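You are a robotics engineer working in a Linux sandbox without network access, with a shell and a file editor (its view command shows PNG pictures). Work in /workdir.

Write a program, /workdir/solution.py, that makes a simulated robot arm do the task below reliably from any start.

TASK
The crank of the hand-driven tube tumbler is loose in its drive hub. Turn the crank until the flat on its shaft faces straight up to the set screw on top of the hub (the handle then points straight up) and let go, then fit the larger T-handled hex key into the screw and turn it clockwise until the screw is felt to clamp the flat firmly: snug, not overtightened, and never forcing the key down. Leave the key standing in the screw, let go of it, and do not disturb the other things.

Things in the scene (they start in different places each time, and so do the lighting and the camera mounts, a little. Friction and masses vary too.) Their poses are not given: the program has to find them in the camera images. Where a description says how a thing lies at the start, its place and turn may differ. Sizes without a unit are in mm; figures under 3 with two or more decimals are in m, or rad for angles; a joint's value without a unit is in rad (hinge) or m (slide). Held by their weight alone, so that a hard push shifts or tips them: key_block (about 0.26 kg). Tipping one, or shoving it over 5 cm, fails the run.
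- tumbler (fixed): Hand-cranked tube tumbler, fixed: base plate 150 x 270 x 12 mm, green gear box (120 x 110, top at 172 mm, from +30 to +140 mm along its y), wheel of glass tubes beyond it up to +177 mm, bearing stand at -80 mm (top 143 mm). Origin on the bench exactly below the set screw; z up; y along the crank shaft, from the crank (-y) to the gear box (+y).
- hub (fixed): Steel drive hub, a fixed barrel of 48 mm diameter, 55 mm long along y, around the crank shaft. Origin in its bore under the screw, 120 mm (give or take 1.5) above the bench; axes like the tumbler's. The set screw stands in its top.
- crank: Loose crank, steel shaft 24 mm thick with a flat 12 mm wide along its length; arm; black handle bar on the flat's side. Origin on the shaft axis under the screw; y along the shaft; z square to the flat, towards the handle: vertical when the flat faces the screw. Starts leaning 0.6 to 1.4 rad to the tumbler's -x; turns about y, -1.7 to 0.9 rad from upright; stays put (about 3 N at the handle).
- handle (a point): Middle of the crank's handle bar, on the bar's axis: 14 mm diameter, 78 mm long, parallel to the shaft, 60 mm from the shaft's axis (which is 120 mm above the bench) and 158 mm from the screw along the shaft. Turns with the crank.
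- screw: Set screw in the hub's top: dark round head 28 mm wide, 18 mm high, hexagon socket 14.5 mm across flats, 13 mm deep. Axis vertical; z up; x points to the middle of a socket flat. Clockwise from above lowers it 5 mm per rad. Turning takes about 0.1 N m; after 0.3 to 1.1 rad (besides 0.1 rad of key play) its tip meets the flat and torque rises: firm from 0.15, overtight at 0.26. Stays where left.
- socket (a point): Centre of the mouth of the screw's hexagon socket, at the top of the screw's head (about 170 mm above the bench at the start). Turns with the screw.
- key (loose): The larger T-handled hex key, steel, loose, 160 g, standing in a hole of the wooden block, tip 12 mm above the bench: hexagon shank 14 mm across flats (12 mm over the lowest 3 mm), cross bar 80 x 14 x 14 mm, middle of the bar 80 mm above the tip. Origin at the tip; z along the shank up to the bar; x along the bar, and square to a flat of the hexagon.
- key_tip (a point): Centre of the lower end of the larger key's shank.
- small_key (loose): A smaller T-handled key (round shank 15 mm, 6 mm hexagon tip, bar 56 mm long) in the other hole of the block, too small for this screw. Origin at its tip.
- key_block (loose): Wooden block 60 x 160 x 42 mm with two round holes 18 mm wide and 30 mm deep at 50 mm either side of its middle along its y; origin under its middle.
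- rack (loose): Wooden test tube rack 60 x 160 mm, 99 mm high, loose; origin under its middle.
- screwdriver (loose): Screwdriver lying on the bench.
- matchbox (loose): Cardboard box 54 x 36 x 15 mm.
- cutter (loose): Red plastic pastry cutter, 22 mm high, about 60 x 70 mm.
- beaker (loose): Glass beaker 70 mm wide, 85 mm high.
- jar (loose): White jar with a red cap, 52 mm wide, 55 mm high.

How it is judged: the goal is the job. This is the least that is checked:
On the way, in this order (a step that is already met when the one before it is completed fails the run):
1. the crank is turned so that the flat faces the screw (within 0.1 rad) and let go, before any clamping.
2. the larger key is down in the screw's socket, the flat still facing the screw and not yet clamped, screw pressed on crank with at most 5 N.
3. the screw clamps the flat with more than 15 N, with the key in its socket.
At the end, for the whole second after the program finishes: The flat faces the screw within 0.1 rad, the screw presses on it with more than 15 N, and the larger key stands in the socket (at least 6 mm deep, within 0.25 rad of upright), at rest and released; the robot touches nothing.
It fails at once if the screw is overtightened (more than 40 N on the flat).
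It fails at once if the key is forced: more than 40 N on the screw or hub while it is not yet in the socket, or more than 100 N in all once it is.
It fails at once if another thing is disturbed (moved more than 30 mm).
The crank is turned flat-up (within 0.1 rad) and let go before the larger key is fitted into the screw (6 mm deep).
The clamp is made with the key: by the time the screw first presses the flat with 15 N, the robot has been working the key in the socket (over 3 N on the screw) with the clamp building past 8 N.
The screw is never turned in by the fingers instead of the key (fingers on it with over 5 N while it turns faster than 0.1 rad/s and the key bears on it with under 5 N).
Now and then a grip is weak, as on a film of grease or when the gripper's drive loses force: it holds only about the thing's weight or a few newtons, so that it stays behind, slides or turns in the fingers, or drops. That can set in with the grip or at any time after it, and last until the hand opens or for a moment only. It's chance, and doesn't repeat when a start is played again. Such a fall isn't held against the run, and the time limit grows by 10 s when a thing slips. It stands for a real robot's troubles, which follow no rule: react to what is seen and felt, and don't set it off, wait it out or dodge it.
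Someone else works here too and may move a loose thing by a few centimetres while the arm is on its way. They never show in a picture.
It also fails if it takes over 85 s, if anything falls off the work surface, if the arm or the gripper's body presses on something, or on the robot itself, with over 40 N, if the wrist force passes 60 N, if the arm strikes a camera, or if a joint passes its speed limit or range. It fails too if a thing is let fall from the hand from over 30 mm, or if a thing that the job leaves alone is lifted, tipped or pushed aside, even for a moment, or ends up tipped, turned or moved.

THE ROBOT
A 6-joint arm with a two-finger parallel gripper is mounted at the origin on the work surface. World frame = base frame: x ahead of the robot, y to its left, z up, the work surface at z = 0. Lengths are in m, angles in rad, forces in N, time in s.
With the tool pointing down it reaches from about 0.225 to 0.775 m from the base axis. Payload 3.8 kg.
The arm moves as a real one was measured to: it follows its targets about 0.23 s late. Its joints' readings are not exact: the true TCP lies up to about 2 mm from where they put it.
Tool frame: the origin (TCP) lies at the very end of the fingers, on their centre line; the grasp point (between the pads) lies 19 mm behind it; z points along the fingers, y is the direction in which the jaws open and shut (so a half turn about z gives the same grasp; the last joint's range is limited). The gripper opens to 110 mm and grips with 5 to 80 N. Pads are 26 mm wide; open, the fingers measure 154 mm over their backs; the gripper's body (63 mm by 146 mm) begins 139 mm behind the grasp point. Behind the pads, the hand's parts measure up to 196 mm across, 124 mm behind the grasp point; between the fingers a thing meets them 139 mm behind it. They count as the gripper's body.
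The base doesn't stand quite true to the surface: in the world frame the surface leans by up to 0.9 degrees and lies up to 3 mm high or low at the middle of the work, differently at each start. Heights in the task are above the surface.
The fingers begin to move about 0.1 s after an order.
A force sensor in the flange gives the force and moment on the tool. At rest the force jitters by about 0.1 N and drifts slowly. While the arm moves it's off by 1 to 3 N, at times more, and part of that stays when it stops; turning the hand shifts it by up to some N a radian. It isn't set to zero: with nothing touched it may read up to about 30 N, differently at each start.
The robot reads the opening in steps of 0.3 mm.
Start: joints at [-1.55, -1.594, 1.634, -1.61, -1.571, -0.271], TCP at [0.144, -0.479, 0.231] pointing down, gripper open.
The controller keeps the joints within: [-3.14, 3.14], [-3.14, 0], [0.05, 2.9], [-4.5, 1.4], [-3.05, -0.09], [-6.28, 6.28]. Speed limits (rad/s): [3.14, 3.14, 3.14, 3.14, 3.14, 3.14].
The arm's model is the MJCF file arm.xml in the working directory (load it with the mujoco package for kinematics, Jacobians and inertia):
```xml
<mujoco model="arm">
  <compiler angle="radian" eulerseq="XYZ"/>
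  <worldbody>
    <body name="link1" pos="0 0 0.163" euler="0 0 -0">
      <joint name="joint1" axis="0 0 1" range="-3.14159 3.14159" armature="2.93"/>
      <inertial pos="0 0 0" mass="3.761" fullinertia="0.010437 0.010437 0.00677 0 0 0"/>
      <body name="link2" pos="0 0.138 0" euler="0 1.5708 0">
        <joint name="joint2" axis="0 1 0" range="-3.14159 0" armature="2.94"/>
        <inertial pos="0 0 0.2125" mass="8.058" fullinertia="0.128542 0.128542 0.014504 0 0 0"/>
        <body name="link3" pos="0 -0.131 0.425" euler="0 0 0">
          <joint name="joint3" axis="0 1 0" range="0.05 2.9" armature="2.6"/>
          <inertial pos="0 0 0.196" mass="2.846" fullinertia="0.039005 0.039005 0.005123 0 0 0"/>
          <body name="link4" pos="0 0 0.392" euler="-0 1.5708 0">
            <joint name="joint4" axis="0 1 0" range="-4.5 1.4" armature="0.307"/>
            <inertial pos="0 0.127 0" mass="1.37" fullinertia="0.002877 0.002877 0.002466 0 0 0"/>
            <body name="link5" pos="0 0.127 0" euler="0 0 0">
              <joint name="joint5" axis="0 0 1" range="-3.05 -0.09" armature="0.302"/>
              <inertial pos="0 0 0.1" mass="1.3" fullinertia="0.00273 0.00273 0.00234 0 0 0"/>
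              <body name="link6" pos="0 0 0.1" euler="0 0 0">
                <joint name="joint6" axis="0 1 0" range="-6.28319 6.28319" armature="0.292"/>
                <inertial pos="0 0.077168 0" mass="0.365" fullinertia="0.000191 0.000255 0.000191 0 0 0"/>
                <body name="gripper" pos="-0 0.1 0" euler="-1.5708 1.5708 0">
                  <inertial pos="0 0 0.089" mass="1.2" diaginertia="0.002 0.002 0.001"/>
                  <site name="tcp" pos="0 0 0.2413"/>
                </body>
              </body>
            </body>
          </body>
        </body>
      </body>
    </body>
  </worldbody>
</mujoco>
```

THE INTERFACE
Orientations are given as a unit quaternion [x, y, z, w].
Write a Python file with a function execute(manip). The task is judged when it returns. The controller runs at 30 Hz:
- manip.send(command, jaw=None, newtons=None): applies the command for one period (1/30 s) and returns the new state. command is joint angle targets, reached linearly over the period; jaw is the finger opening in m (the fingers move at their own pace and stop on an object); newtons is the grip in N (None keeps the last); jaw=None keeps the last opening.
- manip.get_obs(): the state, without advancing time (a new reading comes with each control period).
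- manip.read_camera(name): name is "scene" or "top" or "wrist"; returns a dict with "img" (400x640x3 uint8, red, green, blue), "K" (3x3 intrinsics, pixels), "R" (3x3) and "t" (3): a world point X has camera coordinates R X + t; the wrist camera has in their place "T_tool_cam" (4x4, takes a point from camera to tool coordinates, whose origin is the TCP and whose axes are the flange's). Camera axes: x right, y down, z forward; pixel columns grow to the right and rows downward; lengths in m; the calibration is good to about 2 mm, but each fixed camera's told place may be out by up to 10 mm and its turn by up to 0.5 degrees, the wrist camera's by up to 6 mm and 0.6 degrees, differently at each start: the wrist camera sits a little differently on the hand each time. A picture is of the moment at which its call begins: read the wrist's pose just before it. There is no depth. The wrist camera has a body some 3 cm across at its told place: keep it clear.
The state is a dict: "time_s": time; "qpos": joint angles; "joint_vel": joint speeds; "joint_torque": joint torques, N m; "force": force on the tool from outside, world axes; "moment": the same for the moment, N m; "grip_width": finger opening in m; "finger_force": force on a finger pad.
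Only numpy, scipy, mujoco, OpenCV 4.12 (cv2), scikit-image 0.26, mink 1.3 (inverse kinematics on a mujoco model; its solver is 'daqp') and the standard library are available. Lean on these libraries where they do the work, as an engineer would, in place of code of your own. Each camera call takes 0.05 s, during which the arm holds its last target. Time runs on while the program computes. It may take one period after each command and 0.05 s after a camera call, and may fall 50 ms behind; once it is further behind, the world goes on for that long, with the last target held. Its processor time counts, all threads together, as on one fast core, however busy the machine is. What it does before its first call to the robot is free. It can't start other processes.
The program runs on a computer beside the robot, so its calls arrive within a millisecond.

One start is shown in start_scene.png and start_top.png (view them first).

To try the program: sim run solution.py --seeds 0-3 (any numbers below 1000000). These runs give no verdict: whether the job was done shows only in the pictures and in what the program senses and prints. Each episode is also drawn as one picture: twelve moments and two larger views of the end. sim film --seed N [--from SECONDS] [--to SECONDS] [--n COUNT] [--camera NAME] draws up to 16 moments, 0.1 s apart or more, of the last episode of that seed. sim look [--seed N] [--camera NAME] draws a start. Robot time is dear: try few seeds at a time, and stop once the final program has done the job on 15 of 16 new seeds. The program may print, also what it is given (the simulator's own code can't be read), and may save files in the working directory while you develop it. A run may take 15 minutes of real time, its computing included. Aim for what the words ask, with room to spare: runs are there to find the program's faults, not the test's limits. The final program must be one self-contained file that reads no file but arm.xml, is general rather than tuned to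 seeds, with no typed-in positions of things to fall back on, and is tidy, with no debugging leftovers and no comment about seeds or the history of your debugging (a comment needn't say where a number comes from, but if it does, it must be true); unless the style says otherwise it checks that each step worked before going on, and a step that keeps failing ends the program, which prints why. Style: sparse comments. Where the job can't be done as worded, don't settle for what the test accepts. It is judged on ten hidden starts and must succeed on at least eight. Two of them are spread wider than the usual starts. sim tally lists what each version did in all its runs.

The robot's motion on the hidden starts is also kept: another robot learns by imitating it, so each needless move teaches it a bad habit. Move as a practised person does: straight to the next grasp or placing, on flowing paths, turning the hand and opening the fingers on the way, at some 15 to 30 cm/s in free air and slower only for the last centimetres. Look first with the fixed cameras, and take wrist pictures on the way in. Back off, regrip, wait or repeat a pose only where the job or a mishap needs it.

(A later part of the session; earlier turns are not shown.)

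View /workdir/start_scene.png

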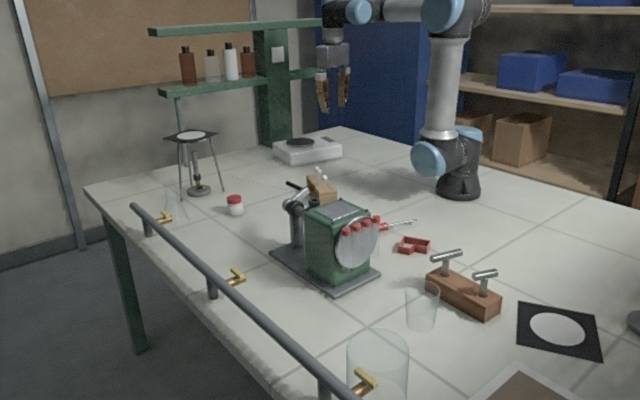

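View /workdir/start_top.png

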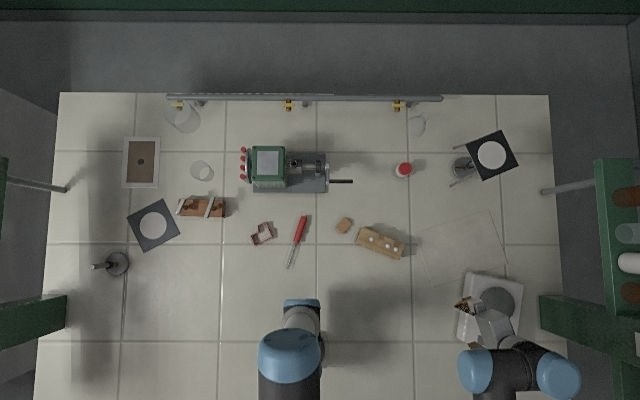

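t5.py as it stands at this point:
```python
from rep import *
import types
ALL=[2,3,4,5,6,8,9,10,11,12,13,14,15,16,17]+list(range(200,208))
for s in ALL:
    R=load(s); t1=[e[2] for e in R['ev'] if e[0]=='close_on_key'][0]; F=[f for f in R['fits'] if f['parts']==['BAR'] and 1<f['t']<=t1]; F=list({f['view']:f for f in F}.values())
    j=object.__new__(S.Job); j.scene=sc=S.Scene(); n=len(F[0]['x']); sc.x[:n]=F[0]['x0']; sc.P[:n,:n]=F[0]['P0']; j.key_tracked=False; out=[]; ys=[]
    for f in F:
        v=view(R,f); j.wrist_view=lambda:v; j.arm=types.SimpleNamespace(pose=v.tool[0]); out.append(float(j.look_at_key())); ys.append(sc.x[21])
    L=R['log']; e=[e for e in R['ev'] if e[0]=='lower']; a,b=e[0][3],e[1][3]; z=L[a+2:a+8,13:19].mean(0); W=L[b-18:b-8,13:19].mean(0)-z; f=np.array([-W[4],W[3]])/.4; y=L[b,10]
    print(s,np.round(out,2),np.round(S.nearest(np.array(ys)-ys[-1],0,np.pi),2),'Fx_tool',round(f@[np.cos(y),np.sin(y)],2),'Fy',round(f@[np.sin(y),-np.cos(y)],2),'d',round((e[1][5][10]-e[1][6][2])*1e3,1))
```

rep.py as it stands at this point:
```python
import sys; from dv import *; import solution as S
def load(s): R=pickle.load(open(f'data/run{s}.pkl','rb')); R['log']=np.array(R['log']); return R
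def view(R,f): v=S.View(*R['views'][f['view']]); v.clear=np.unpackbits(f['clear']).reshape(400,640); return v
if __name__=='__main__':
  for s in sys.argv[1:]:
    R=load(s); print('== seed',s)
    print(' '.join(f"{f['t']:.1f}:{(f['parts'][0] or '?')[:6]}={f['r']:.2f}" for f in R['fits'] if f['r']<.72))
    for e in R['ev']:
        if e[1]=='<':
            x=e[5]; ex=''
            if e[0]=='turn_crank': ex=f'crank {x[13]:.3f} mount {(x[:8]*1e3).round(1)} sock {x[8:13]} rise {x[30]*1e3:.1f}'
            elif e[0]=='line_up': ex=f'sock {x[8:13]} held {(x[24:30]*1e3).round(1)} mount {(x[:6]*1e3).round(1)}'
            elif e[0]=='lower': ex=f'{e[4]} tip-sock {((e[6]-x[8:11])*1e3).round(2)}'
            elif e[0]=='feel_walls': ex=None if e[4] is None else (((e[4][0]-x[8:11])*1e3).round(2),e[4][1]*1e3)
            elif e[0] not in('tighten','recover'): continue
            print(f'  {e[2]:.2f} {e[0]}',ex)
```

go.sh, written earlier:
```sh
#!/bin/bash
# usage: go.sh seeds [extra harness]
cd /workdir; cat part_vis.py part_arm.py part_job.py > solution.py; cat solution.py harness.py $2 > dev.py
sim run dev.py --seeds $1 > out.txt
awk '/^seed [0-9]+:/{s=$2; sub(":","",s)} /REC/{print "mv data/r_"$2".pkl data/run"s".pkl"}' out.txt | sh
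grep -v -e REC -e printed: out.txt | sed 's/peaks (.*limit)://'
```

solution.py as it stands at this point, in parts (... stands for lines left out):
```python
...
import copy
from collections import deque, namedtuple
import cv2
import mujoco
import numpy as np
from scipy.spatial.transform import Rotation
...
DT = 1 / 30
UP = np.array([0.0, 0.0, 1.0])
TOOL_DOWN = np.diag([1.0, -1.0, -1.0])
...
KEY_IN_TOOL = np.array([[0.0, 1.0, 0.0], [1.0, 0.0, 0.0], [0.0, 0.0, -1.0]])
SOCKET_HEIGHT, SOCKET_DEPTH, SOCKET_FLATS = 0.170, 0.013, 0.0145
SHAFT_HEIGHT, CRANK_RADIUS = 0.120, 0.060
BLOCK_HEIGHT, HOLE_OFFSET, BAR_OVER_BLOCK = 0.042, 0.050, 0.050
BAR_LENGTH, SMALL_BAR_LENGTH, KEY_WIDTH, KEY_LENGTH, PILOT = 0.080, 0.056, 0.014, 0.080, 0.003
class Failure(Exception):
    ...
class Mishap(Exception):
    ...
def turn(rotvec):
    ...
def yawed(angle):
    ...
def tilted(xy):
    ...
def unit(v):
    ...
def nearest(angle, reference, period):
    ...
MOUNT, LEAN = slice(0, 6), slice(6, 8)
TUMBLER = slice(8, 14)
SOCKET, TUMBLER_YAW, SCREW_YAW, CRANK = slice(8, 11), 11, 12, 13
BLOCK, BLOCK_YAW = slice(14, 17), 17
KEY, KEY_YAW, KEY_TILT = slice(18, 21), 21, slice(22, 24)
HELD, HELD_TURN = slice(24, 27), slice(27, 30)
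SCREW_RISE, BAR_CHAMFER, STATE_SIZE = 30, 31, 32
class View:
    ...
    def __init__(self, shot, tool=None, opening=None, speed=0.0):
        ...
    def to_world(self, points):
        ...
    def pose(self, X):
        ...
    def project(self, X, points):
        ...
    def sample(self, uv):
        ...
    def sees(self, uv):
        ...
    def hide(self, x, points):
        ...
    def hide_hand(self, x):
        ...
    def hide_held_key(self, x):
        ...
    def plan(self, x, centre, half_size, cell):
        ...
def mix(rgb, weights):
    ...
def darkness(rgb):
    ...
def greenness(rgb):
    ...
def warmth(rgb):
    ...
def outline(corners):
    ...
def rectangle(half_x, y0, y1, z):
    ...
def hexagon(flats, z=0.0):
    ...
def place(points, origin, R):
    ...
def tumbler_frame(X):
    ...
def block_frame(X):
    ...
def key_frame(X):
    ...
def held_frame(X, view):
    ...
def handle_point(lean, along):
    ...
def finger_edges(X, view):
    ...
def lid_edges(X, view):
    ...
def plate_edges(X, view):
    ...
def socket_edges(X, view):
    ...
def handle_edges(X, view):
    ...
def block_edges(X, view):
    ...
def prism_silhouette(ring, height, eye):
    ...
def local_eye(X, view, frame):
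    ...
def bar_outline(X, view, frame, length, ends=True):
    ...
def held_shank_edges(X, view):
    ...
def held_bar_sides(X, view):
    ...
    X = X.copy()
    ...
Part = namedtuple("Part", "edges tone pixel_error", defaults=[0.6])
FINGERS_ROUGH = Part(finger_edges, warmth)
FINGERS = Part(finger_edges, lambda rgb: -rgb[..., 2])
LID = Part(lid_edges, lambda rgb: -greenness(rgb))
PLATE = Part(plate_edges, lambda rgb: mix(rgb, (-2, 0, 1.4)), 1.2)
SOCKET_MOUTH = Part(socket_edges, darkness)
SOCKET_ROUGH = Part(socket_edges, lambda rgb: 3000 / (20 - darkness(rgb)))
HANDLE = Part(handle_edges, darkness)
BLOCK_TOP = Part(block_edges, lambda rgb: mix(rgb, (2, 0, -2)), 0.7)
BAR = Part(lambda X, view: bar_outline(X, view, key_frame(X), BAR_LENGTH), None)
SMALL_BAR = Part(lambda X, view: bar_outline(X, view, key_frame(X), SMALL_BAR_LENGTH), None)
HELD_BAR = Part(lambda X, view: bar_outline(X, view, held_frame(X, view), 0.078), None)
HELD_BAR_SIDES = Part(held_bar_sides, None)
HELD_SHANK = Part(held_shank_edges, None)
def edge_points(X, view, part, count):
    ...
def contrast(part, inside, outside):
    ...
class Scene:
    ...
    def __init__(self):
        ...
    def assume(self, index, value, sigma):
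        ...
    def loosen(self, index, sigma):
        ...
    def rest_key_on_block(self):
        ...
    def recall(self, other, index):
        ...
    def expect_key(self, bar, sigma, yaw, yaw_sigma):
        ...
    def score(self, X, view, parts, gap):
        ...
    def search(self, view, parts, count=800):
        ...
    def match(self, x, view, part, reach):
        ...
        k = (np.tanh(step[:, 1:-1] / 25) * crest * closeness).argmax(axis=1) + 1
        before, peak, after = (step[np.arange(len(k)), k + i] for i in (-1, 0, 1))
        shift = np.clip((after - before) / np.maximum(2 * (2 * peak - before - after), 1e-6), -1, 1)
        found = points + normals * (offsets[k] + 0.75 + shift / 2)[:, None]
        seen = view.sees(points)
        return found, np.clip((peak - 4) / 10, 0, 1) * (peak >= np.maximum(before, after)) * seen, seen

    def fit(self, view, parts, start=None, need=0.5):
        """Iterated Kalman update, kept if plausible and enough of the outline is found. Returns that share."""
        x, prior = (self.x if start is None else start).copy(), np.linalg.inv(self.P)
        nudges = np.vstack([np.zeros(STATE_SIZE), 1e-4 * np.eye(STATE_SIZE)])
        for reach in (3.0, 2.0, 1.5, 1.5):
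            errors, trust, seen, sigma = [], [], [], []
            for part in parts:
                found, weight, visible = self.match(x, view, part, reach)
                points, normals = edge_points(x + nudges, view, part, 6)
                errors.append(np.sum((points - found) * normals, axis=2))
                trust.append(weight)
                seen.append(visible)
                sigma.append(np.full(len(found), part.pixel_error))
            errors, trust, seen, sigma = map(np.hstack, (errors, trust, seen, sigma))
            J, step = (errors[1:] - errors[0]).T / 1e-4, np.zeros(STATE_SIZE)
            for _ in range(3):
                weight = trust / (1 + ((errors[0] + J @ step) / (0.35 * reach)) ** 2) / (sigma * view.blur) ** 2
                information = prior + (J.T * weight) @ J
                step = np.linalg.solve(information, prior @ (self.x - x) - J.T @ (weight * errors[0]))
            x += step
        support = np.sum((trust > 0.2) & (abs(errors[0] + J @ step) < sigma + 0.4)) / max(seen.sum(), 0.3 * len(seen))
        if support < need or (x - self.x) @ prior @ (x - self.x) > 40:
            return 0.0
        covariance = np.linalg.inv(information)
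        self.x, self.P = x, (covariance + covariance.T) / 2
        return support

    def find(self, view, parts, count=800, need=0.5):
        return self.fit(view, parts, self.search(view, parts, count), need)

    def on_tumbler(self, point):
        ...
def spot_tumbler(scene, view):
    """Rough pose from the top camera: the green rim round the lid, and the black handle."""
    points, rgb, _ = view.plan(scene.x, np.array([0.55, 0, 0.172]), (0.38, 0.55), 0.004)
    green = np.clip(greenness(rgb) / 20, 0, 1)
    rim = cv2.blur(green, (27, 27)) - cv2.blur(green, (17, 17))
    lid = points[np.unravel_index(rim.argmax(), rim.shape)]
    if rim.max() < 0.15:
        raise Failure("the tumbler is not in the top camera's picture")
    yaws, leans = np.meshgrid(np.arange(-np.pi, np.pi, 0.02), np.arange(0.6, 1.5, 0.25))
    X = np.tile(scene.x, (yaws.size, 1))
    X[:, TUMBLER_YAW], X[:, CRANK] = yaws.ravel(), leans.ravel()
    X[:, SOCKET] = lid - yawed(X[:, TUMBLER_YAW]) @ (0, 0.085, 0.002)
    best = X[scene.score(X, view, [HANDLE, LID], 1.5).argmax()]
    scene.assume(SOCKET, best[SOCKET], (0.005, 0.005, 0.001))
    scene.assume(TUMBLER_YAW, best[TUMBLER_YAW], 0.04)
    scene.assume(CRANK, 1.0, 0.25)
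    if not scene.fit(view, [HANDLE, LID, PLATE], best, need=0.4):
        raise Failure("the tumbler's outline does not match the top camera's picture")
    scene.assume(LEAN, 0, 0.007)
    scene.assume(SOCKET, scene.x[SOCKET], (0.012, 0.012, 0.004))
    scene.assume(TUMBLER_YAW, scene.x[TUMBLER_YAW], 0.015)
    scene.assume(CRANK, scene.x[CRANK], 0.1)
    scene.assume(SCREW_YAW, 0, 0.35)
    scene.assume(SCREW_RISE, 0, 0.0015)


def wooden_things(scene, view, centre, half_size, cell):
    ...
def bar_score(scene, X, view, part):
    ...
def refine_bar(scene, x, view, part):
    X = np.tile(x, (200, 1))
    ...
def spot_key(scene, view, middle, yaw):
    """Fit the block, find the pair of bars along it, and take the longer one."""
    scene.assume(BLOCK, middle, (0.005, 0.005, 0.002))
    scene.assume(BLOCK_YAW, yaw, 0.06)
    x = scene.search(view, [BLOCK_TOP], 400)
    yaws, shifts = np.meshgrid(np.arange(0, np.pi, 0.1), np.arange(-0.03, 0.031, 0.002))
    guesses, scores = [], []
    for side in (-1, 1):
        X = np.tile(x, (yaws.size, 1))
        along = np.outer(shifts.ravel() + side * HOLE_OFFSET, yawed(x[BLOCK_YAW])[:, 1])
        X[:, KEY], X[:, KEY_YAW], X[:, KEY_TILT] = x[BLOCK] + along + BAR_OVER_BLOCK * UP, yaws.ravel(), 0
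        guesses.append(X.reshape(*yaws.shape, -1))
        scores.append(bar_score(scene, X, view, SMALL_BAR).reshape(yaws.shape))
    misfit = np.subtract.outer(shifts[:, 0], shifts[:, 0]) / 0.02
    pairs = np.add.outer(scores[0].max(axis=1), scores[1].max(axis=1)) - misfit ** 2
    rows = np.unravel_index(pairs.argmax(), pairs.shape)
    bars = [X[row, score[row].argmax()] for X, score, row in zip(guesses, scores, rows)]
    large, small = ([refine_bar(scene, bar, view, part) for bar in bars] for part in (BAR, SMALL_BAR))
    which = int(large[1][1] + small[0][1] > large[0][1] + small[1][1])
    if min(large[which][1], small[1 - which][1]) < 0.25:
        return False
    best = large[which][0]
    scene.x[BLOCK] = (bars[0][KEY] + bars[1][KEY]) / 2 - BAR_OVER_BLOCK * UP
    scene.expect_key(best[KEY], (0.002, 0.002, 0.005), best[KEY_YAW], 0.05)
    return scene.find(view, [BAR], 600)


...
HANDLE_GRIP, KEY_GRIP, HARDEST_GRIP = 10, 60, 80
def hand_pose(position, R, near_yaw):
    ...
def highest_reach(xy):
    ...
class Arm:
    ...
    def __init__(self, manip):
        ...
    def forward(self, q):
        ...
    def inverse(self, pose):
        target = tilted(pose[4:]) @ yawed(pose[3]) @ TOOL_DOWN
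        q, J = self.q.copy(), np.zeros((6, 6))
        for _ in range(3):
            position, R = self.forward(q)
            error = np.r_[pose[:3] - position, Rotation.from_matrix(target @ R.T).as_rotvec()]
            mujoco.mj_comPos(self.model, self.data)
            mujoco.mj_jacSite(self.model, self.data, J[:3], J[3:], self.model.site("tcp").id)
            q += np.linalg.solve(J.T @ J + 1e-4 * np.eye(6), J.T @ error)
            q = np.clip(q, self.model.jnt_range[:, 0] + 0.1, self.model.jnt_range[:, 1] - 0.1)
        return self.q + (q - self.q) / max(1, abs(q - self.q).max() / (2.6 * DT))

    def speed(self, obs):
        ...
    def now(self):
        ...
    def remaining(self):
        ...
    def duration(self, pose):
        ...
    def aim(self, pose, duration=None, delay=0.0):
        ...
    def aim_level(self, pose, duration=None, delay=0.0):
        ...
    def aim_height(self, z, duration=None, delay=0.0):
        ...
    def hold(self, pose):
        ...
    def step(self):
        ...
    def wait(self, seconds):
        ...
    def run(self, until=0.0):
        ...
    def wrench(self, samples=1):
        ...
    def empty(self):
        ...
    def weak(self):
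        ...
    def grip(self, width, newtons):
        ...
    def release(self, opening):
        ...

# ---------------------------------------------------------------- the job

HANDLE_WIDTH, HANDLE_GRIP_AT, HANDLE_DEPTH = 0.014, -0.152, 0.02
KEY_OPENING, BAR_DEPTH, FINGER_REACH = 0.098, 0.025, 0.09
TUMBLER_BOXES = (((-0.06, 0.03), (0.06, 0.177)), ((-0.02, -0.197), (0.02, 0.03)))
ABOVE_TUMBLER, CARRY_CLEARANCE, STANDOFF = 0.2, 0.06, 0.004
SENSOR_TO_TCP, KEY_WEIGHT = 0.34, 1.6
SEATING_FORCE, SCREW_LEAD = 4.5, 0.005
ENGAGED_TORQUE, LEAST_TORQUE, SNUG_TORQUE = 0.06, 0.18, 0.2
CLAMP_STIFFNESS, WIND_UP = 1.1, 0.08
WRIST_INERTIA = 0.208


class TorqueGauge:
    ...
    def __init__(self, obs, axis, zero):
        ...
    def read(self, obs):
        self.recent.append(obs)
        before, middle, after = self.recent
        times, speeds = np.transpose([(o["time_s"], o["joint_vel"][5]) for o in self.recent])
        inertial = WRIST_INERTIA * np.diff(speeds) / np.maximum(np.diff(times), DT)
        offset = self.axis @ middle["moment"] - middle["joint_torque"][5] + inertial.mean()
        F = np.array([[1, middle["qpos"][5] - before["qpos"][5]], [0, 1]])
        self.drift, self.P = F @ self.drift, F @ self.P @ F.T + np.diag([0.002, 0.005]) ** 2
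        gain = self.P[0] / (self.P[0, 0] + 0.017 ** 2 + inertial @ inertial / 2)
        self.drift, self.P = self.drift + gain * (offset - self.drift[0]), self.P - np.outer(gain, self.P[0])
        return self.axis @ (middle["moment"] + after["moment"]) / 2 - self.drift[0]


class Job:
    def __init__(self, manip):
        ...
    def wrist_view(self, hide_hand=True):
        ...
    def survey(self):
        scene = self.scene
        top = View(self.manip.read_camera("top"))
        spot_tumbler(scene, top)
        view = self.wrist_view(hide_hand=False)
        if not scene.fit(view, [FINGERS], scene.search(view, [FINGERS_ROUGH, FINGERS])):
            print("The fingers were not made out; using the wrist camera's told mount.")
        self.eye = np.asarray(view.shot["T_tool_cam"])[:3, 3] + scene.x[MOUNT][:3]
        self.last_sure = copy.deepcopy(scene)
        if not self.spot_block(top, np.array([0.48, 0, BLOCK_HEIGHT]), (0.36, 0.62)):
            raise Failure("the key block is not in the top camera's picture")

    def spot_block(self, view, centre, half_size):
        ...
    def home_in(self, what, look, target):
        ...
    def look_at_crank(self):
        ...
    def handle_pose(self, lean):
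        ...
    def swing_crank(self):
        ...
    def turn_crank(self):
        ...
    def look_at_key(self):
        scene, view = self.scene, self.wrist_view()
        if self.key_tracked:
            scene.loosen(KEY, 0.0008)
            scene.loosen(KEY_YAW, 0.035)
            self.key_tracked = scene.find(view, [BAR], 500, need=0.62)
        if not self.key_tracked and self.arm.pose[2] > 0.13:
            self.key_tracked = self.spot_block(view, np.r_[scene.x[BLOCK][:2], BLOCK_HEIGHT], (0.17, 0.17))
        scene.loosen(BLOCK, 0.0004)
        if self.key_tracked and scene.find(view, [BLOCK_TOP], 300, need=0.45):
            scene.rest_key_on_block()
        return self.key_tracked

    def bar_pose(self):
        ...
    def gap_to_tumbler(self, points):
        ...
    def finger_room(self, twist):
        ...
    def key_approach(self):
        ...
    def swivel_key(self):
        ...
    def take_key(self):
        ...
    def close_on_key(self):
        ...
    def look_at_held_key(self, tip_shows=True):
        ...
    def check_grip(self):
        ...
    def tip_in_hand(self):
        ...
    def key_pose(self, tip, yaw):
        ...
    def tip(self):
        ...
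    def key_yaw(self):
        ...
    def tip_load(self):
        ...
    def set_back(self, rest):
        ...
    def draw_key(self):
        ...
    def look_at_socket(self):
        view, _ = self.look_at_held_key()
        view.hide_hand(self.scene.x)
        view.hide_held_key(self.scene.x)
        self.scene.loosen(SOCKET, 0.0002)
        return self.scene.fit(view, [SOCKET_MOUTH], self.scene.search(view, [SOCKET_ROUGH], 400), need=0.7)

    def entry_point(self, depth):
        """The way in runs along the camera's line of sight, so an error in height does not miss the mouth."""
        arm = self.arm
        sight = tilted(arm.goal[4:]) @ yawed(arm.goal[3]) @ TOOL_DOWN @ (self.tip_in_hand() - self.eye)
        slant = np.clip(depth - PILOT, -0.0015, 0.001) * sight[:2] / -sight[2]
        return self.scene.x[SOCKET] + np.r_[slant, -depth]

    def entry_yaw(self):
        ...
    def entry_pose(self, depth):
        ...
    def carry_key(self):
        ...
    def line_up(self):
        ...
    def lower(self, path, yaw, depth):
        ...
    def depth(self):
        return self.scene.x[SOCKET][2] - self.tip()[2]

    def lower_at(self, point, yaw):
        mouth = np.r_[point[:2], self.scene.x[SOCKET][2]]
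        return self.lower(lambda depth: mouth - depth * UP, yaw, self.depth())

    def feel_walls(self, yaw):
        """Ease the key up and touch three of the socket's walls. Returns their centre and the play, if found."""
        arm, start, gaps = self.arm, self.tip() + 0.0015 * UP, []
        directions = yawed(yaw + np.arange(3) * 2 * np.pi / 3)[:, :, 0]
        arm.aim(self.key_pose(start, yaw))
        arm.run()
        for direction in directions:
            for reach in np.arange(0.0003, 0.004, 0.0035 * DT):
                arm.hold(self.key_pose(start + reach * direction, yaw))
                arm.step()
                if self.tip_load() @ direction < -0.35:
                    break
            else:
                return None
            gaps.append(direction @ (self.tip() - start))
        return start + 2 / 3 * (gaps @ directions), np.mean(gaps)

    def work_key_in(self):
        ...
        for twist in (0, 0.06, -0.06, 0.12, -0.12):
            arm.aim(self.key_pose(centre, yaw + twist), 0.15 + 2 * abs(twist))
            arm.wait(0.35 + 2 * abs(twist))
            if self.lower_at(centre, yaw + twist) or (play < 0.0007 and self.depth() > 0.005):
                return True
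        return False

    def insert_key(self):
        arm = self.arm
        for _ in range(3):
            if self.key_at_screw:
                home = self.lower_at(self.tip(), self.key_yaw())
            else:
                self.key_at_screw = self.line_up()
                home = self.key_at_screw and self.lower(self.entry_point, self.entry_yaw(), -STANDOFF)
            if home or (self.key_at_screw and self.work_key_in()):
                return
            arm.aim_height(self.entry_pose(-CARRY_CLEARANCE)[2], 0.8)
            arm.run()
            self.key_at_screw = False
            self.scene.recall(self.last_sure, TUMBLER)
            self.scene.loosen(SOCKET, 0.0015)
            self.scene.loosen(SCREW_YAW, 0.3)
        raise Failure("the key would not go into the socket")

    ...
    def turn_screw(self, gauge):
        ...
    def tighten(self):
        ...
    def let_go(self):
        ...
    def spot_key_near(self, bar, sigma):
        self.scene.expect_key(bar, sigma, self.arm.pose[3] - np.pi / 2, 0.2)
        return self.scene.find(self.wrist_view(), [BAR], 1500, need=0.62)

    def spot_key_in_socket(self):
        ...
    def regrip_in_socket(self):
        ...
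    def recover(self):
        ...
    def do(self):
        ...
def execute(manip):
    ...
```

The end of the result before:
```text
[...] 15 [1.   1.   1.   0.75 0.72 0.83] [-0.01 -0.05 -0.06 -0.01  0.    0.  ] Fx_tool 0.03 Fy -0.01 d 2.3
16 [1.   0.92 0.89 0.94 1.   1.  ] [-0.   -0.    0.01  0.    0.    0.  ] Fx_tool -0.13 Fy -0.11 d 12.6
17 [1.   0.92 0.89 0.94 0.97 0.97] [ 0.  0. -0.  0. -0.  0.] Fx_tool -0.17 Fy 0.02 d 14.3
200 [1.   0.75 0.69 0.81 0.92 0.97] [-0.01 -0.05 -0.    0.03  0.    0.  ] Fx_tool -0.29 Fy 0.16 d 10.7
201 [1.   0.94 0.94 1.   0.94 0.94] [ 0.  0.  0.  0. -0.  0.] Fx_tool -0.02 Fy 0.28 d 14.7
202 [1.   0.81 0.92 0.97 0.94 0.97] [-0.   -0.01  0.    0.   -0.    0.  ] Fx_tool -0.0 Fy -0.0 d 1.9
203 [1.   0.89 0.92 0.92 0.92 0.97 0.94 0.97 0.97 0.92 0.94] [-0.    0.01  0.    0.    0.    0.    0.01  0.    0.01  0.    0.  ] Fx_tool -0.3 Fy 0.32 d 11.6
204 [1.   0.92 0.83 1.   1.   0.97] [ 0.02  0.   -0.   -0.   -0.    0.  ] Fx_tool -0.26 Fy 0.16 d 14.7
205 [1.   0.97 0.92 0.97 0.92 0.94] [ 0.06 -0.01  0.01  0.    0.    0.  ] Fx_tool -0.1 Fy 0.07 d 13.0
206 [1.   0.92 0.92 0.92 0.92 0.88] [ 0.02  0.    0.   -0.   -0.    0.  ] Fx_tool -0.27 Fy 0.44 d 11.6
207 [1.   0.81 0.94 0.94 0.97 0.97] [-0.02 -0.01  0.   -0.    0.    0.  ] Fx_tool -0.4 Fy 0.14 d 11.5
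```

```bash
cd /workdir; export OMP_NUM_THREADS=1; python - <<'E'
def rep(a,b):
    global s
    assert a in s,a
    s=s.replace(a,b)
s=open('part_vis.py').read()
a=s.index("    def fit(self"); b=s.index("        nudges =")
s=s[:a]+'''    def refine(self, view, parts, start):
        """Iterated Kalman update. Returns the share of the outline found, the state and its information."""
        x, prior = start.copy(), np.linalg.inv(self.P)
'''+s[b:]
a=s.index("        if support < need or"); b=s.index("        covariance = np")
s=s[:a]+'''        plausible = (x - self.x) @ prior @ (x - self.x) < 40
        return support * plausible, x, information

    def fit(self, view, parts, starts=None, need=0.5):
        """Keep the best of the fits from some starts, if enough of its outline is found. Returns that share."""
        support, x, information = max((self.refine(view, parts, x) for x in starts or [self.x]), key=lambda f: f[0])
        if support < need:
            return 0.0
'''+s[b:]
rep("self.fit(view, parts, self.search(view, parts, count), need)",'''self.fit(view, parts, [self.search(view, parts, count)], need)

    def find_bar(self, view, count, need):
        best = self.search(view, [BAR], count)
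        turned = [best + a * np.eye(STATE_SIZE)[KEY_YAW] for a in (0, -0.05, 0.05)]
        return self.fit(view, [BAR], [self.x] + turned, need)''')
rep("[HANDLE, LID, PLATE], best,","[HANDLE, LID, PLATE], [best],")
rep("scene.find(view, [BAR], 600)","scene.find_bar(view, 500, need=0.55)")
open('part_vis.py','w').write(s)
s=open('part_job.py').read()
rep("scene.search(view, [FINGERS_ROUGH, FINGERS]))","[scene.search(view, [FINGERS_ROUGH, FINGERS])])")
rep("self.scene.search(view, [SOCKET_ROUGH], 400),","[self.scene.search(view, [SOCKET_ROUGH], 400)],")
rep("scene.find(view, [BAR], 500, need=0.62)","scene.find_bar(view, 300, need=0.62)")
rep("self.scene.find(self.wrist_view(), [BAR], 1500, need=0.62)","self.scene.find_bar(self.wrist_view(), 1500, need=0.62)")
rep("np.diag([0.002, 0.005])","np.diag([0.005, 0.005])")
rep("+ inertial @ inertial / 2)","+ 0.015 * inertial @ inertial + inertial.var())")
rep("np.clip(depth - PILOT, -0.0015, 0.001)","np.clip(depth - PILOT - 0.001, -0.0035, 0.0005)")
rep("        for _ in range(3):\n            arm.wait(0.15)\n","        for pause in (0.17, 0.2, 0.2):\n            arm.wait(pause)\n")
a=s.index("    def feel_walls"); b=s.index("    def insert_key")
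s=s[:a]+'''    def feel_wall(self, start, direction, yaw):
        """How far the tip goes in a direction before it first touches, or None if it never does."""
        arm, gap = self.arm, 0.0
        for reach in np.arange(0.0002, 0.0045, 0.0035 * DT):
            arm.hold(self.key_pose(start + reach * direction, yaw))
            arm.step()
            push = -self.tip_load() @ direction
            if push < 0.11:
                gap = direction @ (self.tip() - start)
            elif push > 0.24:
                return gap
        return None

    def feel_walls(self, yaw):
        """Ease the key up and feel across the socket both ways. Returns its centre and the play, if found."""
        arm, centre = self.arm, self.tip() + 0.0012 * UP
        arm.aim(self.key_pose(centre, yaw))
        arm.run()
        plays = []
        for direction in yawed(yaw).T[:2]:
            gaps = [self.feel_wall(centre, side * direction, yaw) for side in (1, -1)]
            if None in gaps:
                return None
            centre = centre + direction * (gaps[0] - gaps[1]) / 2
            plays.append(np.mean(gaps))
        return centre, plays[0]

    def work_key_in(self):
        """The key has stopped short, most likely with only its narrow end in the socket."""
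        arm, yaw = self.arm, self.key_yaw()
        walls = self.feel_walls(yaw)
        if walls is None:
            return False
        centre, play = walls
        for shift, twist in ENTRY_TRIES:
            point = centre + shift * yawed(yaw)[:, 1]
            arm.aim(self.key_pose(point, yaw + twist), 0.15 + 2 * abs(twist))
            arm.wait(0.35 + 2 * abs(twist))
            if self.lower_at(point, yaw + twist) or (play < 0.0007 and self.depth() > 0.005):
                return True
        return False

'''+s[b:]
rep("SENSOR_TO_TCP, KEY","ENTRY_TRIES = ((0, 0), (0.0005, 0), (-0.0005, 0), (0, 0.07), (0, -0.07), (0, 0.14), (0, -0.14))\nSENSOR_TO_TCP, KEY")
open('part_job.py','w').write(s)
E
cat part_vis.py part_arm.py part_job.py > solution.py; python t5.py | cut -d F -f1 | grep -E '^(5|11|14|15|200|203|205) '
cat > x4.py <<'E'
_ep=Job.entry_point
def _e(self,d):
    a=self.last_sure.x[SOCKET][0]*300
    return _ep(self,d)+.0009*np.array([np.cos(a),np.sin(a),0])
Job.entry_point=_e
E
./go.sh 202; python rep.py 202; ./go.sh 4-6 x4.py | grep -v drawn; python rep.py 4 5 6 | grep -e lower -e feel -e seed
```

```text
5 [1.   0.83 0.92 0.92 0.94 0.97] [ 0.   -0.06  0.   -0.    0.    0.  ] 
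11 [1.   0.94 0.97 0.97 0.97 1.  ] [-0.01  0.   -0.   -0.   -0.    0.  ] 
14 [1.   0.97 1.   1.   0.97 0.97] [-0.09 -0.01 -0.   -0.01 -0.    0.  ] 
15 [1.   0.67 0.64 0.69 0.69 0.87] [-0.    0.   -0.01 -0.02 -0.02  0.  ] 
200 [1.   0.67 0.69 0.78 0.94 0.97] [-0.07 -0.05 -0.    0.03  0.    0.  ] 
203 [1.   0.89 0.92 0.92 0.92 0.97 0.94 0.97 0.97 0.92 0.94] [-0.    0.01  0.    0.    0.    0.    0.01  0.    0.01  0.    0.  ] 
205 [1.   0.97 0.94 0.97 0.92 0.94] [ 0.01 -0.01  0.01  0.    0.    0.  ] 
seed 202: ran (20.8 s)
   {'wrist_N': 11.73, 'joint_speed': 0.28}
    The screw is snug at 0.21 N m and the key stands in it.
seed 202 drawn, picture: /workdir/pics/film_57_202.png
1 run
== seed 202
11.2:SOCKET=0.00
  6.48 turn_crank crank 0.007 mount [-4.9 -2.4 -1.2 -4.1  1.8 -4.8 -2.5 -0.2] sock [ 0.5219 -0.0467  0.167   0.0675  0.9398] rise -0.3
  12.65 line_up sock [ 0.5205 -0.0469  0.1669  0.0688  1.0738] held [ -0.   -0.1 -24.7   0.9   4.2  -2.1] mount [-4.8 -2.2 -1.3 -4.1  1.7 -6.2]
  14.23 lower True tip-sock [  0.3   -0.31 -11.39]
  18.02 tighten 
seed 4: ran (31.33 s)
   {'wrist_N': 6.09, 'joint_speed': 0.28}
    At 11.9 s the grip gave way on lifting the key.
    The screw is snug at 0.21 N m and the key stands in it.
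seed 5: ran (26.47 s)
   {'wrist_N': 13.68, 'joint_speed': 0.28}
    The screw is snug at 0.22 N m and the key stands in it.
seed 6: ran (27.58 s)
   {'wrist_N': 10.76, 'joint_speed': 0.27}
    The screw is snug at 0.21 N m and the key stands in it.
3 run
== seed 4
  18.98 lower False tip-sock [-0.24 -0.89 -6.76]
  22.58 feel_walls (array([-0.63,  0.19, -5.56]), np.float64(1.2731521048948737))
  24.10 lower True tip-sock [ -0.52   0.1  -16.51]
== seed 5
  15.77 lower False tip-sock [ 0.1  -1.02 -3.2 ]
  18.70 feel_walls (array([ 0.7 ,  0.23, -2.  ]), np.float64(0.5932739455584894))
  20.22 lower True tip-sock [  0.8   -0.2  -12.64]
== seed 6
  16.03 lower False tip-sock [ 0.51 -0.77 -3.78]
  19.00 feel_walls (array([ 0.17, -0.46, -2.58]), np.float64(1.1778510165674478))
  20.48 lower True tip-sock [  0.28  -0.54 -13.1 ]
```

```bash
cd /workdir; python - <<'E'
import re,ast
s=open('solution.py').read(); t=ast.parse(s)
names={n.name for n in ast.walk(t) if isinstance(n,(ast.FunctionDef,ast.ClassDef))}|{n.id for n in ast.walk(t) if isinstance(n,ast.Name)}
print('once:',[n for n in names if len(re.findall(r'\b'+n+r'\b',s))==1 and n not in dir(__builtins__)], len(s.splitlines()), max(map(len,s.splitlines())))
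for f in ast.walk(t):
    if isinstance(f,ast.FunctionDef):
        st={n.id for n in ast.walk(f) if isinstance(n,ast.Name) and isinstance(n.ctx,ast.Store)}-{n.id for n in ast.walk(f) if isinstance(n,ast.Name) and isinstance(n.ctx,ast.Load)}-{'_'}
        if st: print(f.name,st)
E
md5sum solution.py; sim run solution.py --seeds 300-307 | sed 's/peaks (.*limit)://' | tee f1.txt | grep -v -e drawn -e printed
cat > ends.py <<'E'
import sys,cv2,numpy as np
fs=[l.split()[-1] for l in open(sys.argv[1]) if 'drawn' in l]
ims=[cv2.resize(cv2.imread(f)[675:],None,fx=.8,fy=.8,interpolation=cv2.INTER_AREA) for f in fs]
cv2.imwrite('m.png',np.vstack([np.hstack(ims[i:i+2]) for i in range(0,len(ims),2)]))
E
python ends.py f1.txt
```

View /workdir/m.png

```text
once: ['execute'] 1169 118
4026b5f8114df4660347e7f92245cedf  solution.py
seed 300: ran (22.53 s)
   {'wrist_N': 10.82, 'joint_speed': 0.28}
    The screw is snug at 0.20 N m and the key stands in it.
seed 301: ran (26.83 s)
   {'wrist_N': 19.92, 'joint_speed': 0.23}
    The screw is snug at 0.19 N m and the key stands in it.
seed 302: ran (20.63 s)
   {'wrist_N': 10.27, 'joint_speed': 0.26}
    The screw is snug at 0.21 N m and the key stands in it.
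seed 303: ran (23.15 s)
   {'wrist_N': 17.26, 'joint_speed': 0.27}
    The screw is snug at 0.20 N m and the key stands in it.
seed 304: ran (22.22 s)
   {'wrist_N': 9.09, 'joint_speed': 0.25}
    The screw is snug at 0.21 N m and the key stands in it.
seed 305: ran (24.32 s)
   {'wrist_N': 11.5, 'joint_speed': 0.27}
    The screw is snug at 0.21 N m and the key stands in it.
seed 306: ran (25.52 s)
   {'wrist_N': 9.62, 'joint_speed': 0.23}
    The screw is snug at 0.21 N m and the key stands in it.
seed 307: ran (23.37 s)
   {'wrist_N': 10.7, 'joint_speed': 0.25}
    The screw is snug at 0.21 N m and the key stands in it.
8 run
```

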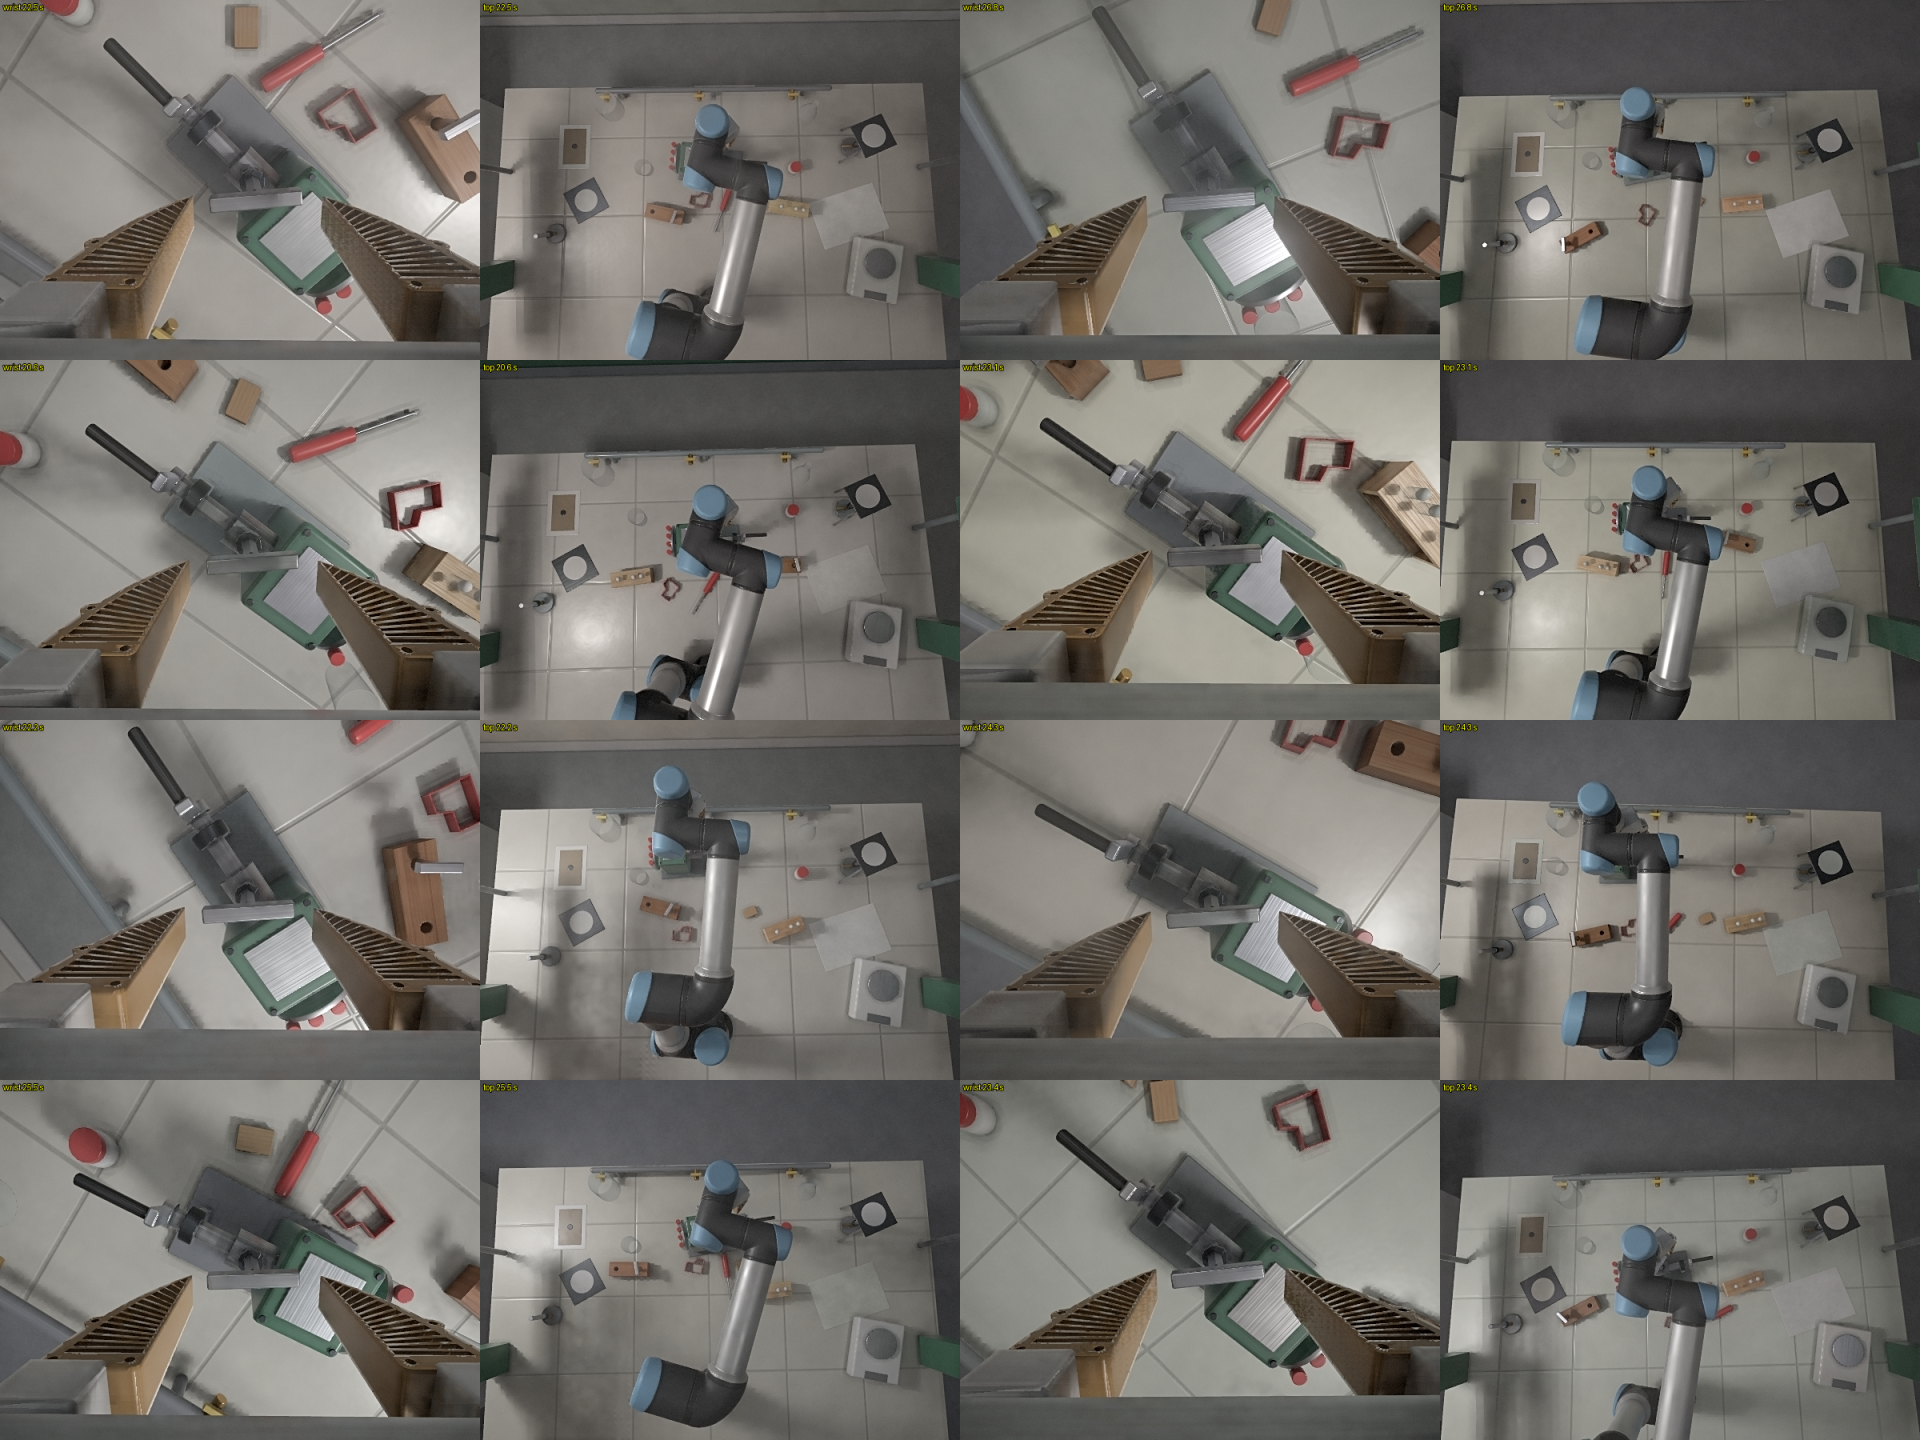

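```bash
cd /workdir; sim run solution.py --seeds 308-315 | sed 's/peaks (.*limit)://' | tee f2.txt | grep -v -e drawn -e printed; python ends.py f2.txt; sim tally | tail -5
```

View /workdir/m.png

```text
seed 308: ran (24.53 s)
   {'wrist_N': 9.92, 'joint_speed': 0.27}
    The screw is snug at 0.20 N m and the key stands in it.
seed 309: ran (22.33 s)
   {'wrist_N': 10.55, 'joint_speed': 0.25}
    The screw is snug at 0.21 N m and the key stands in it.
seed 310: ran (21.4 s)
   {'wrist_N': 10.32, 'joint_speed': 0.28}
    The screw is snug at 0.20 N m and the key stands in it.
seed 311: ran (22.57 s)
   {'wrist_N': 10.71, 'joint_speed': 0.28}
    The screw is snug at 0.22 N m and the key stands in it.
seed 312: ran (21.18 s)
   {'wrist_N': 8.47, 'joint_speed': 0.29}
    The screw is snug at 0.22 N m and the key stands in it.
seed 313: ran (22.3 s)
   {'wrist_N': 11.49, 'joint_speed': 0.26}
    The screw is snug at 0.22 N m and the key stands in it.
seed 314: ran (21.45 s)
   {'wrist_N': 7.49, 'joint_speed': 0.28}
    The screw is snug at 0.21 N m and the key stands in it.
seed 315: ran (20.65 s)
   {'wrist_N': 12.11, 'joint_speed': 0.37}
    The screw is snug at 0.21 N m and the key stands in it.
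8 run
version 12, dev.py: 1 runs, on seeds 7; peak wrist force 9 N, highest fall 0 mm, largest shift of a thing to be left alone 0 mm
version 13, dev.py: 8 runs, on seeds 200-207; peak wrist force 16 N, highest fall 0 mm, largest shift of a thing to be left alone 0 mm
version 14, dev.py: 1 runs, on seeds 202; peak wrist force 12 N, highest fall 0 mm, largest shift of a thing to be left alone 0 mm
version 15, dev.py: 3 runs, on seeds 4-6; peak wrist force 14 N, highest fall 0 mm, largest shift of a thing to be left alone 0 mm
version 16, solution.py as it stands: 16 runs, on seeds 300-315; peak wrist force 20 N, highest fall 0 mm, largest shift of a thing to be left alone 0 mm
```

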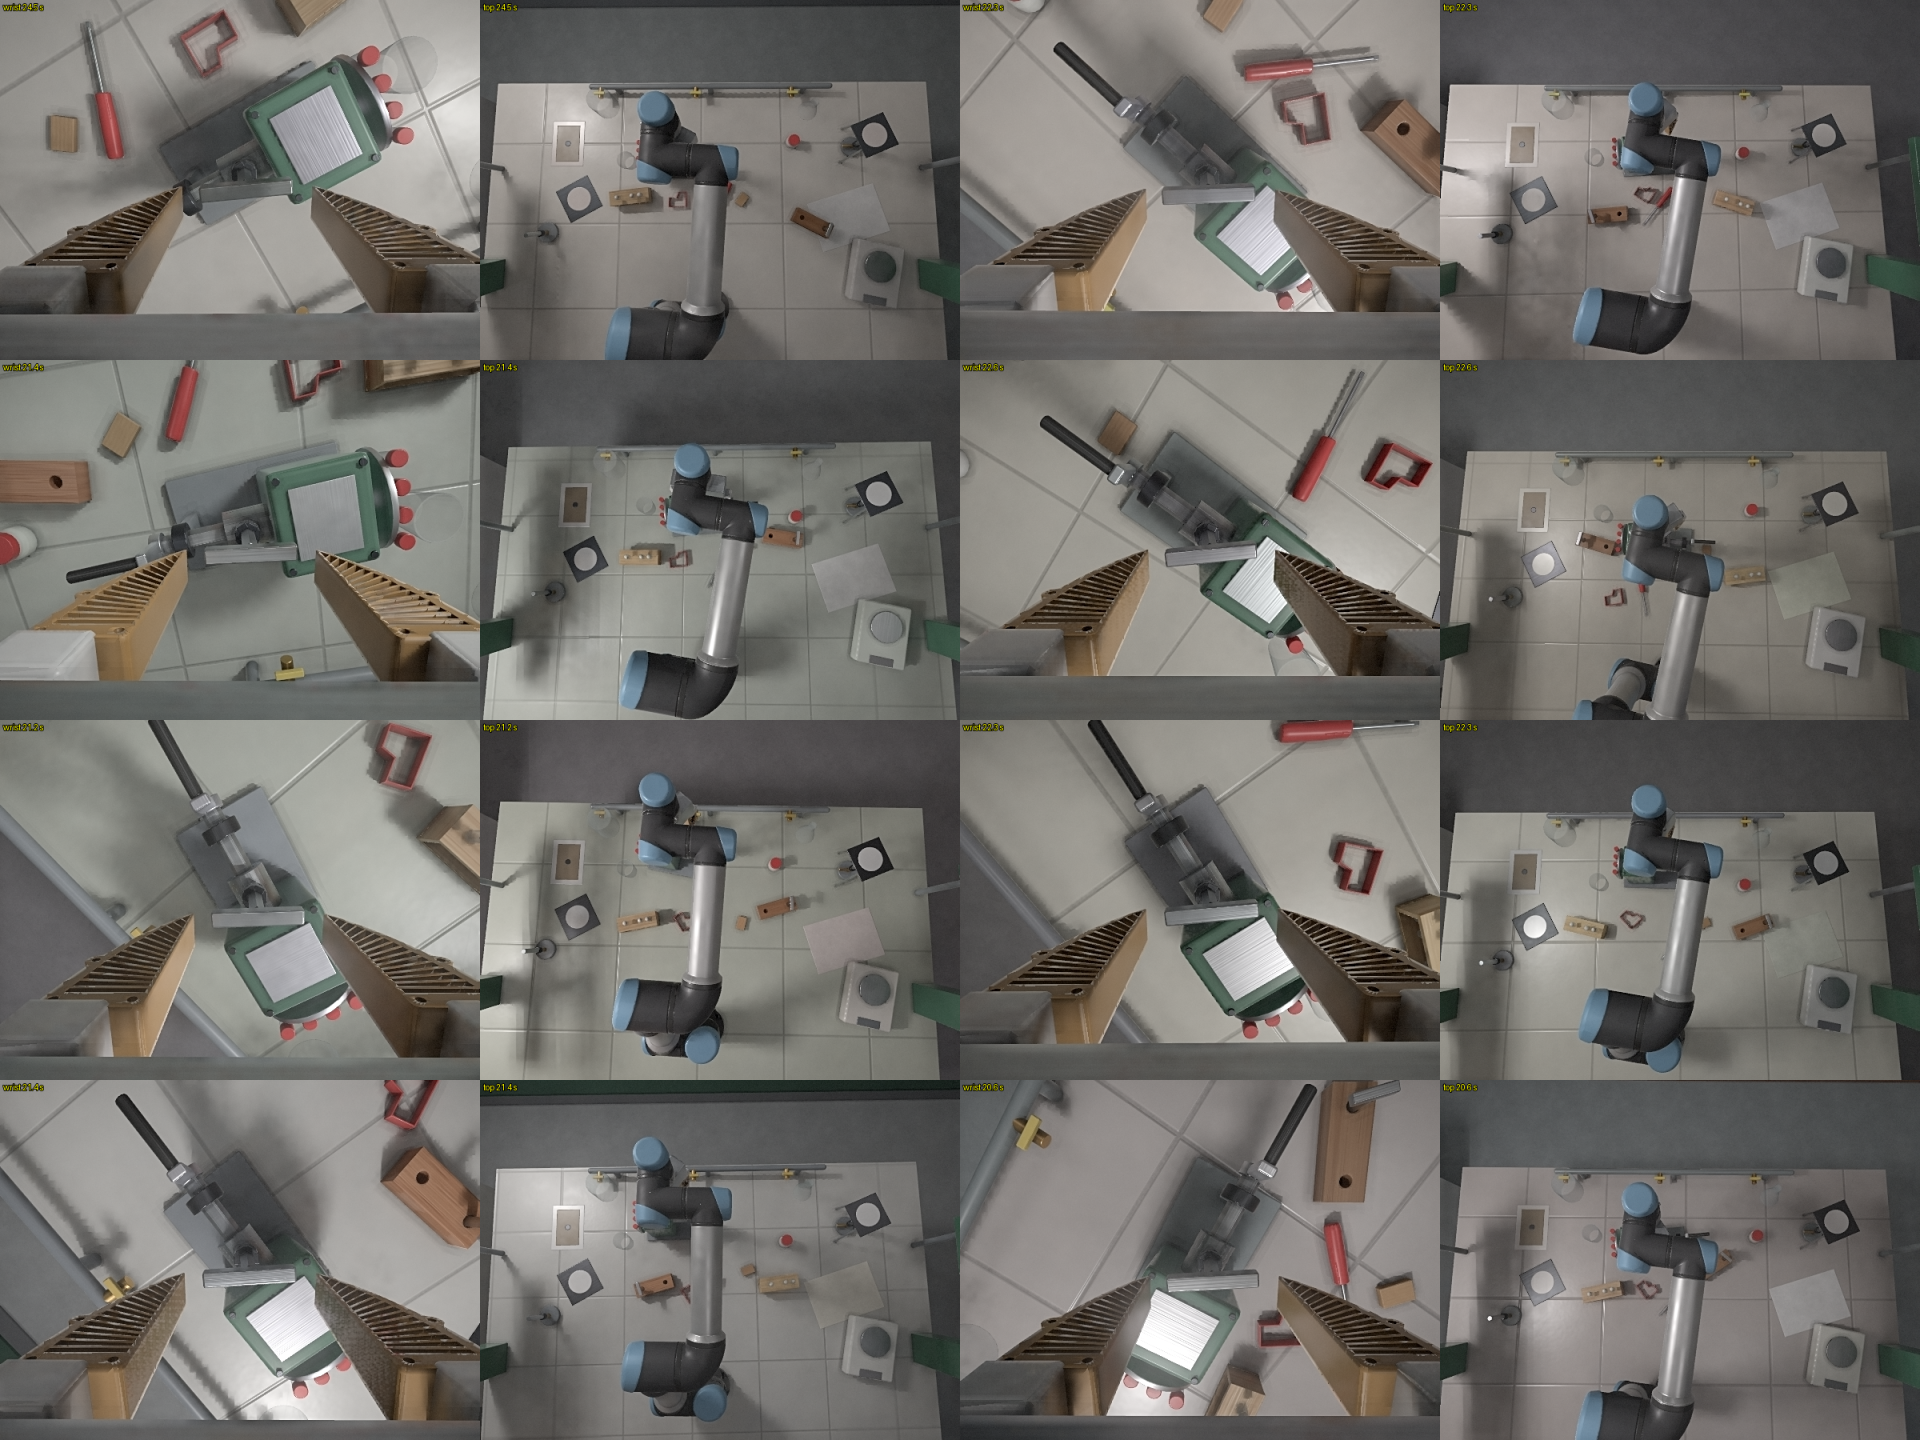

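```bash
cd /workdir; sim tally; md5sum solution.py; grep -n -i -e seed -e pickle -e 'open(' -e '#' solution.py
```

```text
versions 1-4: 18 runs
version 5, dev.py: 1 runs, on seeds 1; peak wrist force 16 N, highest fall 0 mm, largest shift of a thing to be left alone 0 mm
version 6, dev.py: 6 runs, on seeds 0-5; peak wrist force 24 N, highest fall 0 mm, largest shift of a thing to be left alone 104 mm
version 7, dev.py: 6 runs, on seeds 4-9; peak wrist force 25 N, highest fall 0 mm, largest shift of a thing to be left alone 0 mm
version 8, dev.py: 3 runs, on seeds 1,10-11; peak wrist force 4 N, highest fall 177 mm, largest shift of a thing to be left alone 10 mm
version 9, dev.py: 8 runs, on seeds 10-17; peak wrist force 11 N, highest fall 7 mm, largest shift of a thing to be left alone 0 mm
version 10, dev.py: 3 runs, on seeds 15,17,118; peak wrist force 10 N, highest fall 0 mm, largest shift of a thing to be left alone 0 mm
version 11, dev.py: 2 runs, on seeds 2-3; peak wrist force 11 N, highest fall 0 mm, largest shift of a thing to be left alone 0 mm
version 12, dev.py: 1 runs, on seeds 7; peak wrist force 9 N, highest fall 0 mm, largest shift of a thing to be left alone 0 mm
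version 13, dev.py: 8 runs, on seeds 200-207; peak wrist force 16 N, highest fall 0 mm, largest shift of a thing to be left alone 0 mm
version 14, dev.py: 1 runs, on seeds 202; peak wrist force 12 N, highest fall 0 mm, largest shift of a thing to be left alone 0 mm
version 15, dev.py: 3 runs, on seeds 4-6; peak wrist force 14 N, highest fall 0 mm, largest shift of a thing to be left alone 0 mm
version 16, solution.py as it stands: 16 runs, on seeds 300-315; peak wrist force 20 N, highest fall 0 mm, largest shift of a thing to be left alone 0 mm
4026b5f8114df4660347e7f92245cedf  solution.py
15:# The key is held by the ends of its bar, which leaves its tip in the wrist camera's view.
52:# ---------------------------------------------------------------- vision
54:# Layout of the estimated state. KEY and HELD place the bar's middle in the world and in the hand.
264:# tone is greater inside the outline than outside; without one, any change of colour is an edge.
505:# ---------------------------------------------------------------- motion
632:# ---------------------------------------------------------------- the job
726:    # The crank
756:            # The lagging hand cuts inside the arc, and the handle rolls along the pad that pushes it.
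783:    # Taking the key
923:    # Fitting the key
1053:    # Tightening
1105:    # Mishaps
```

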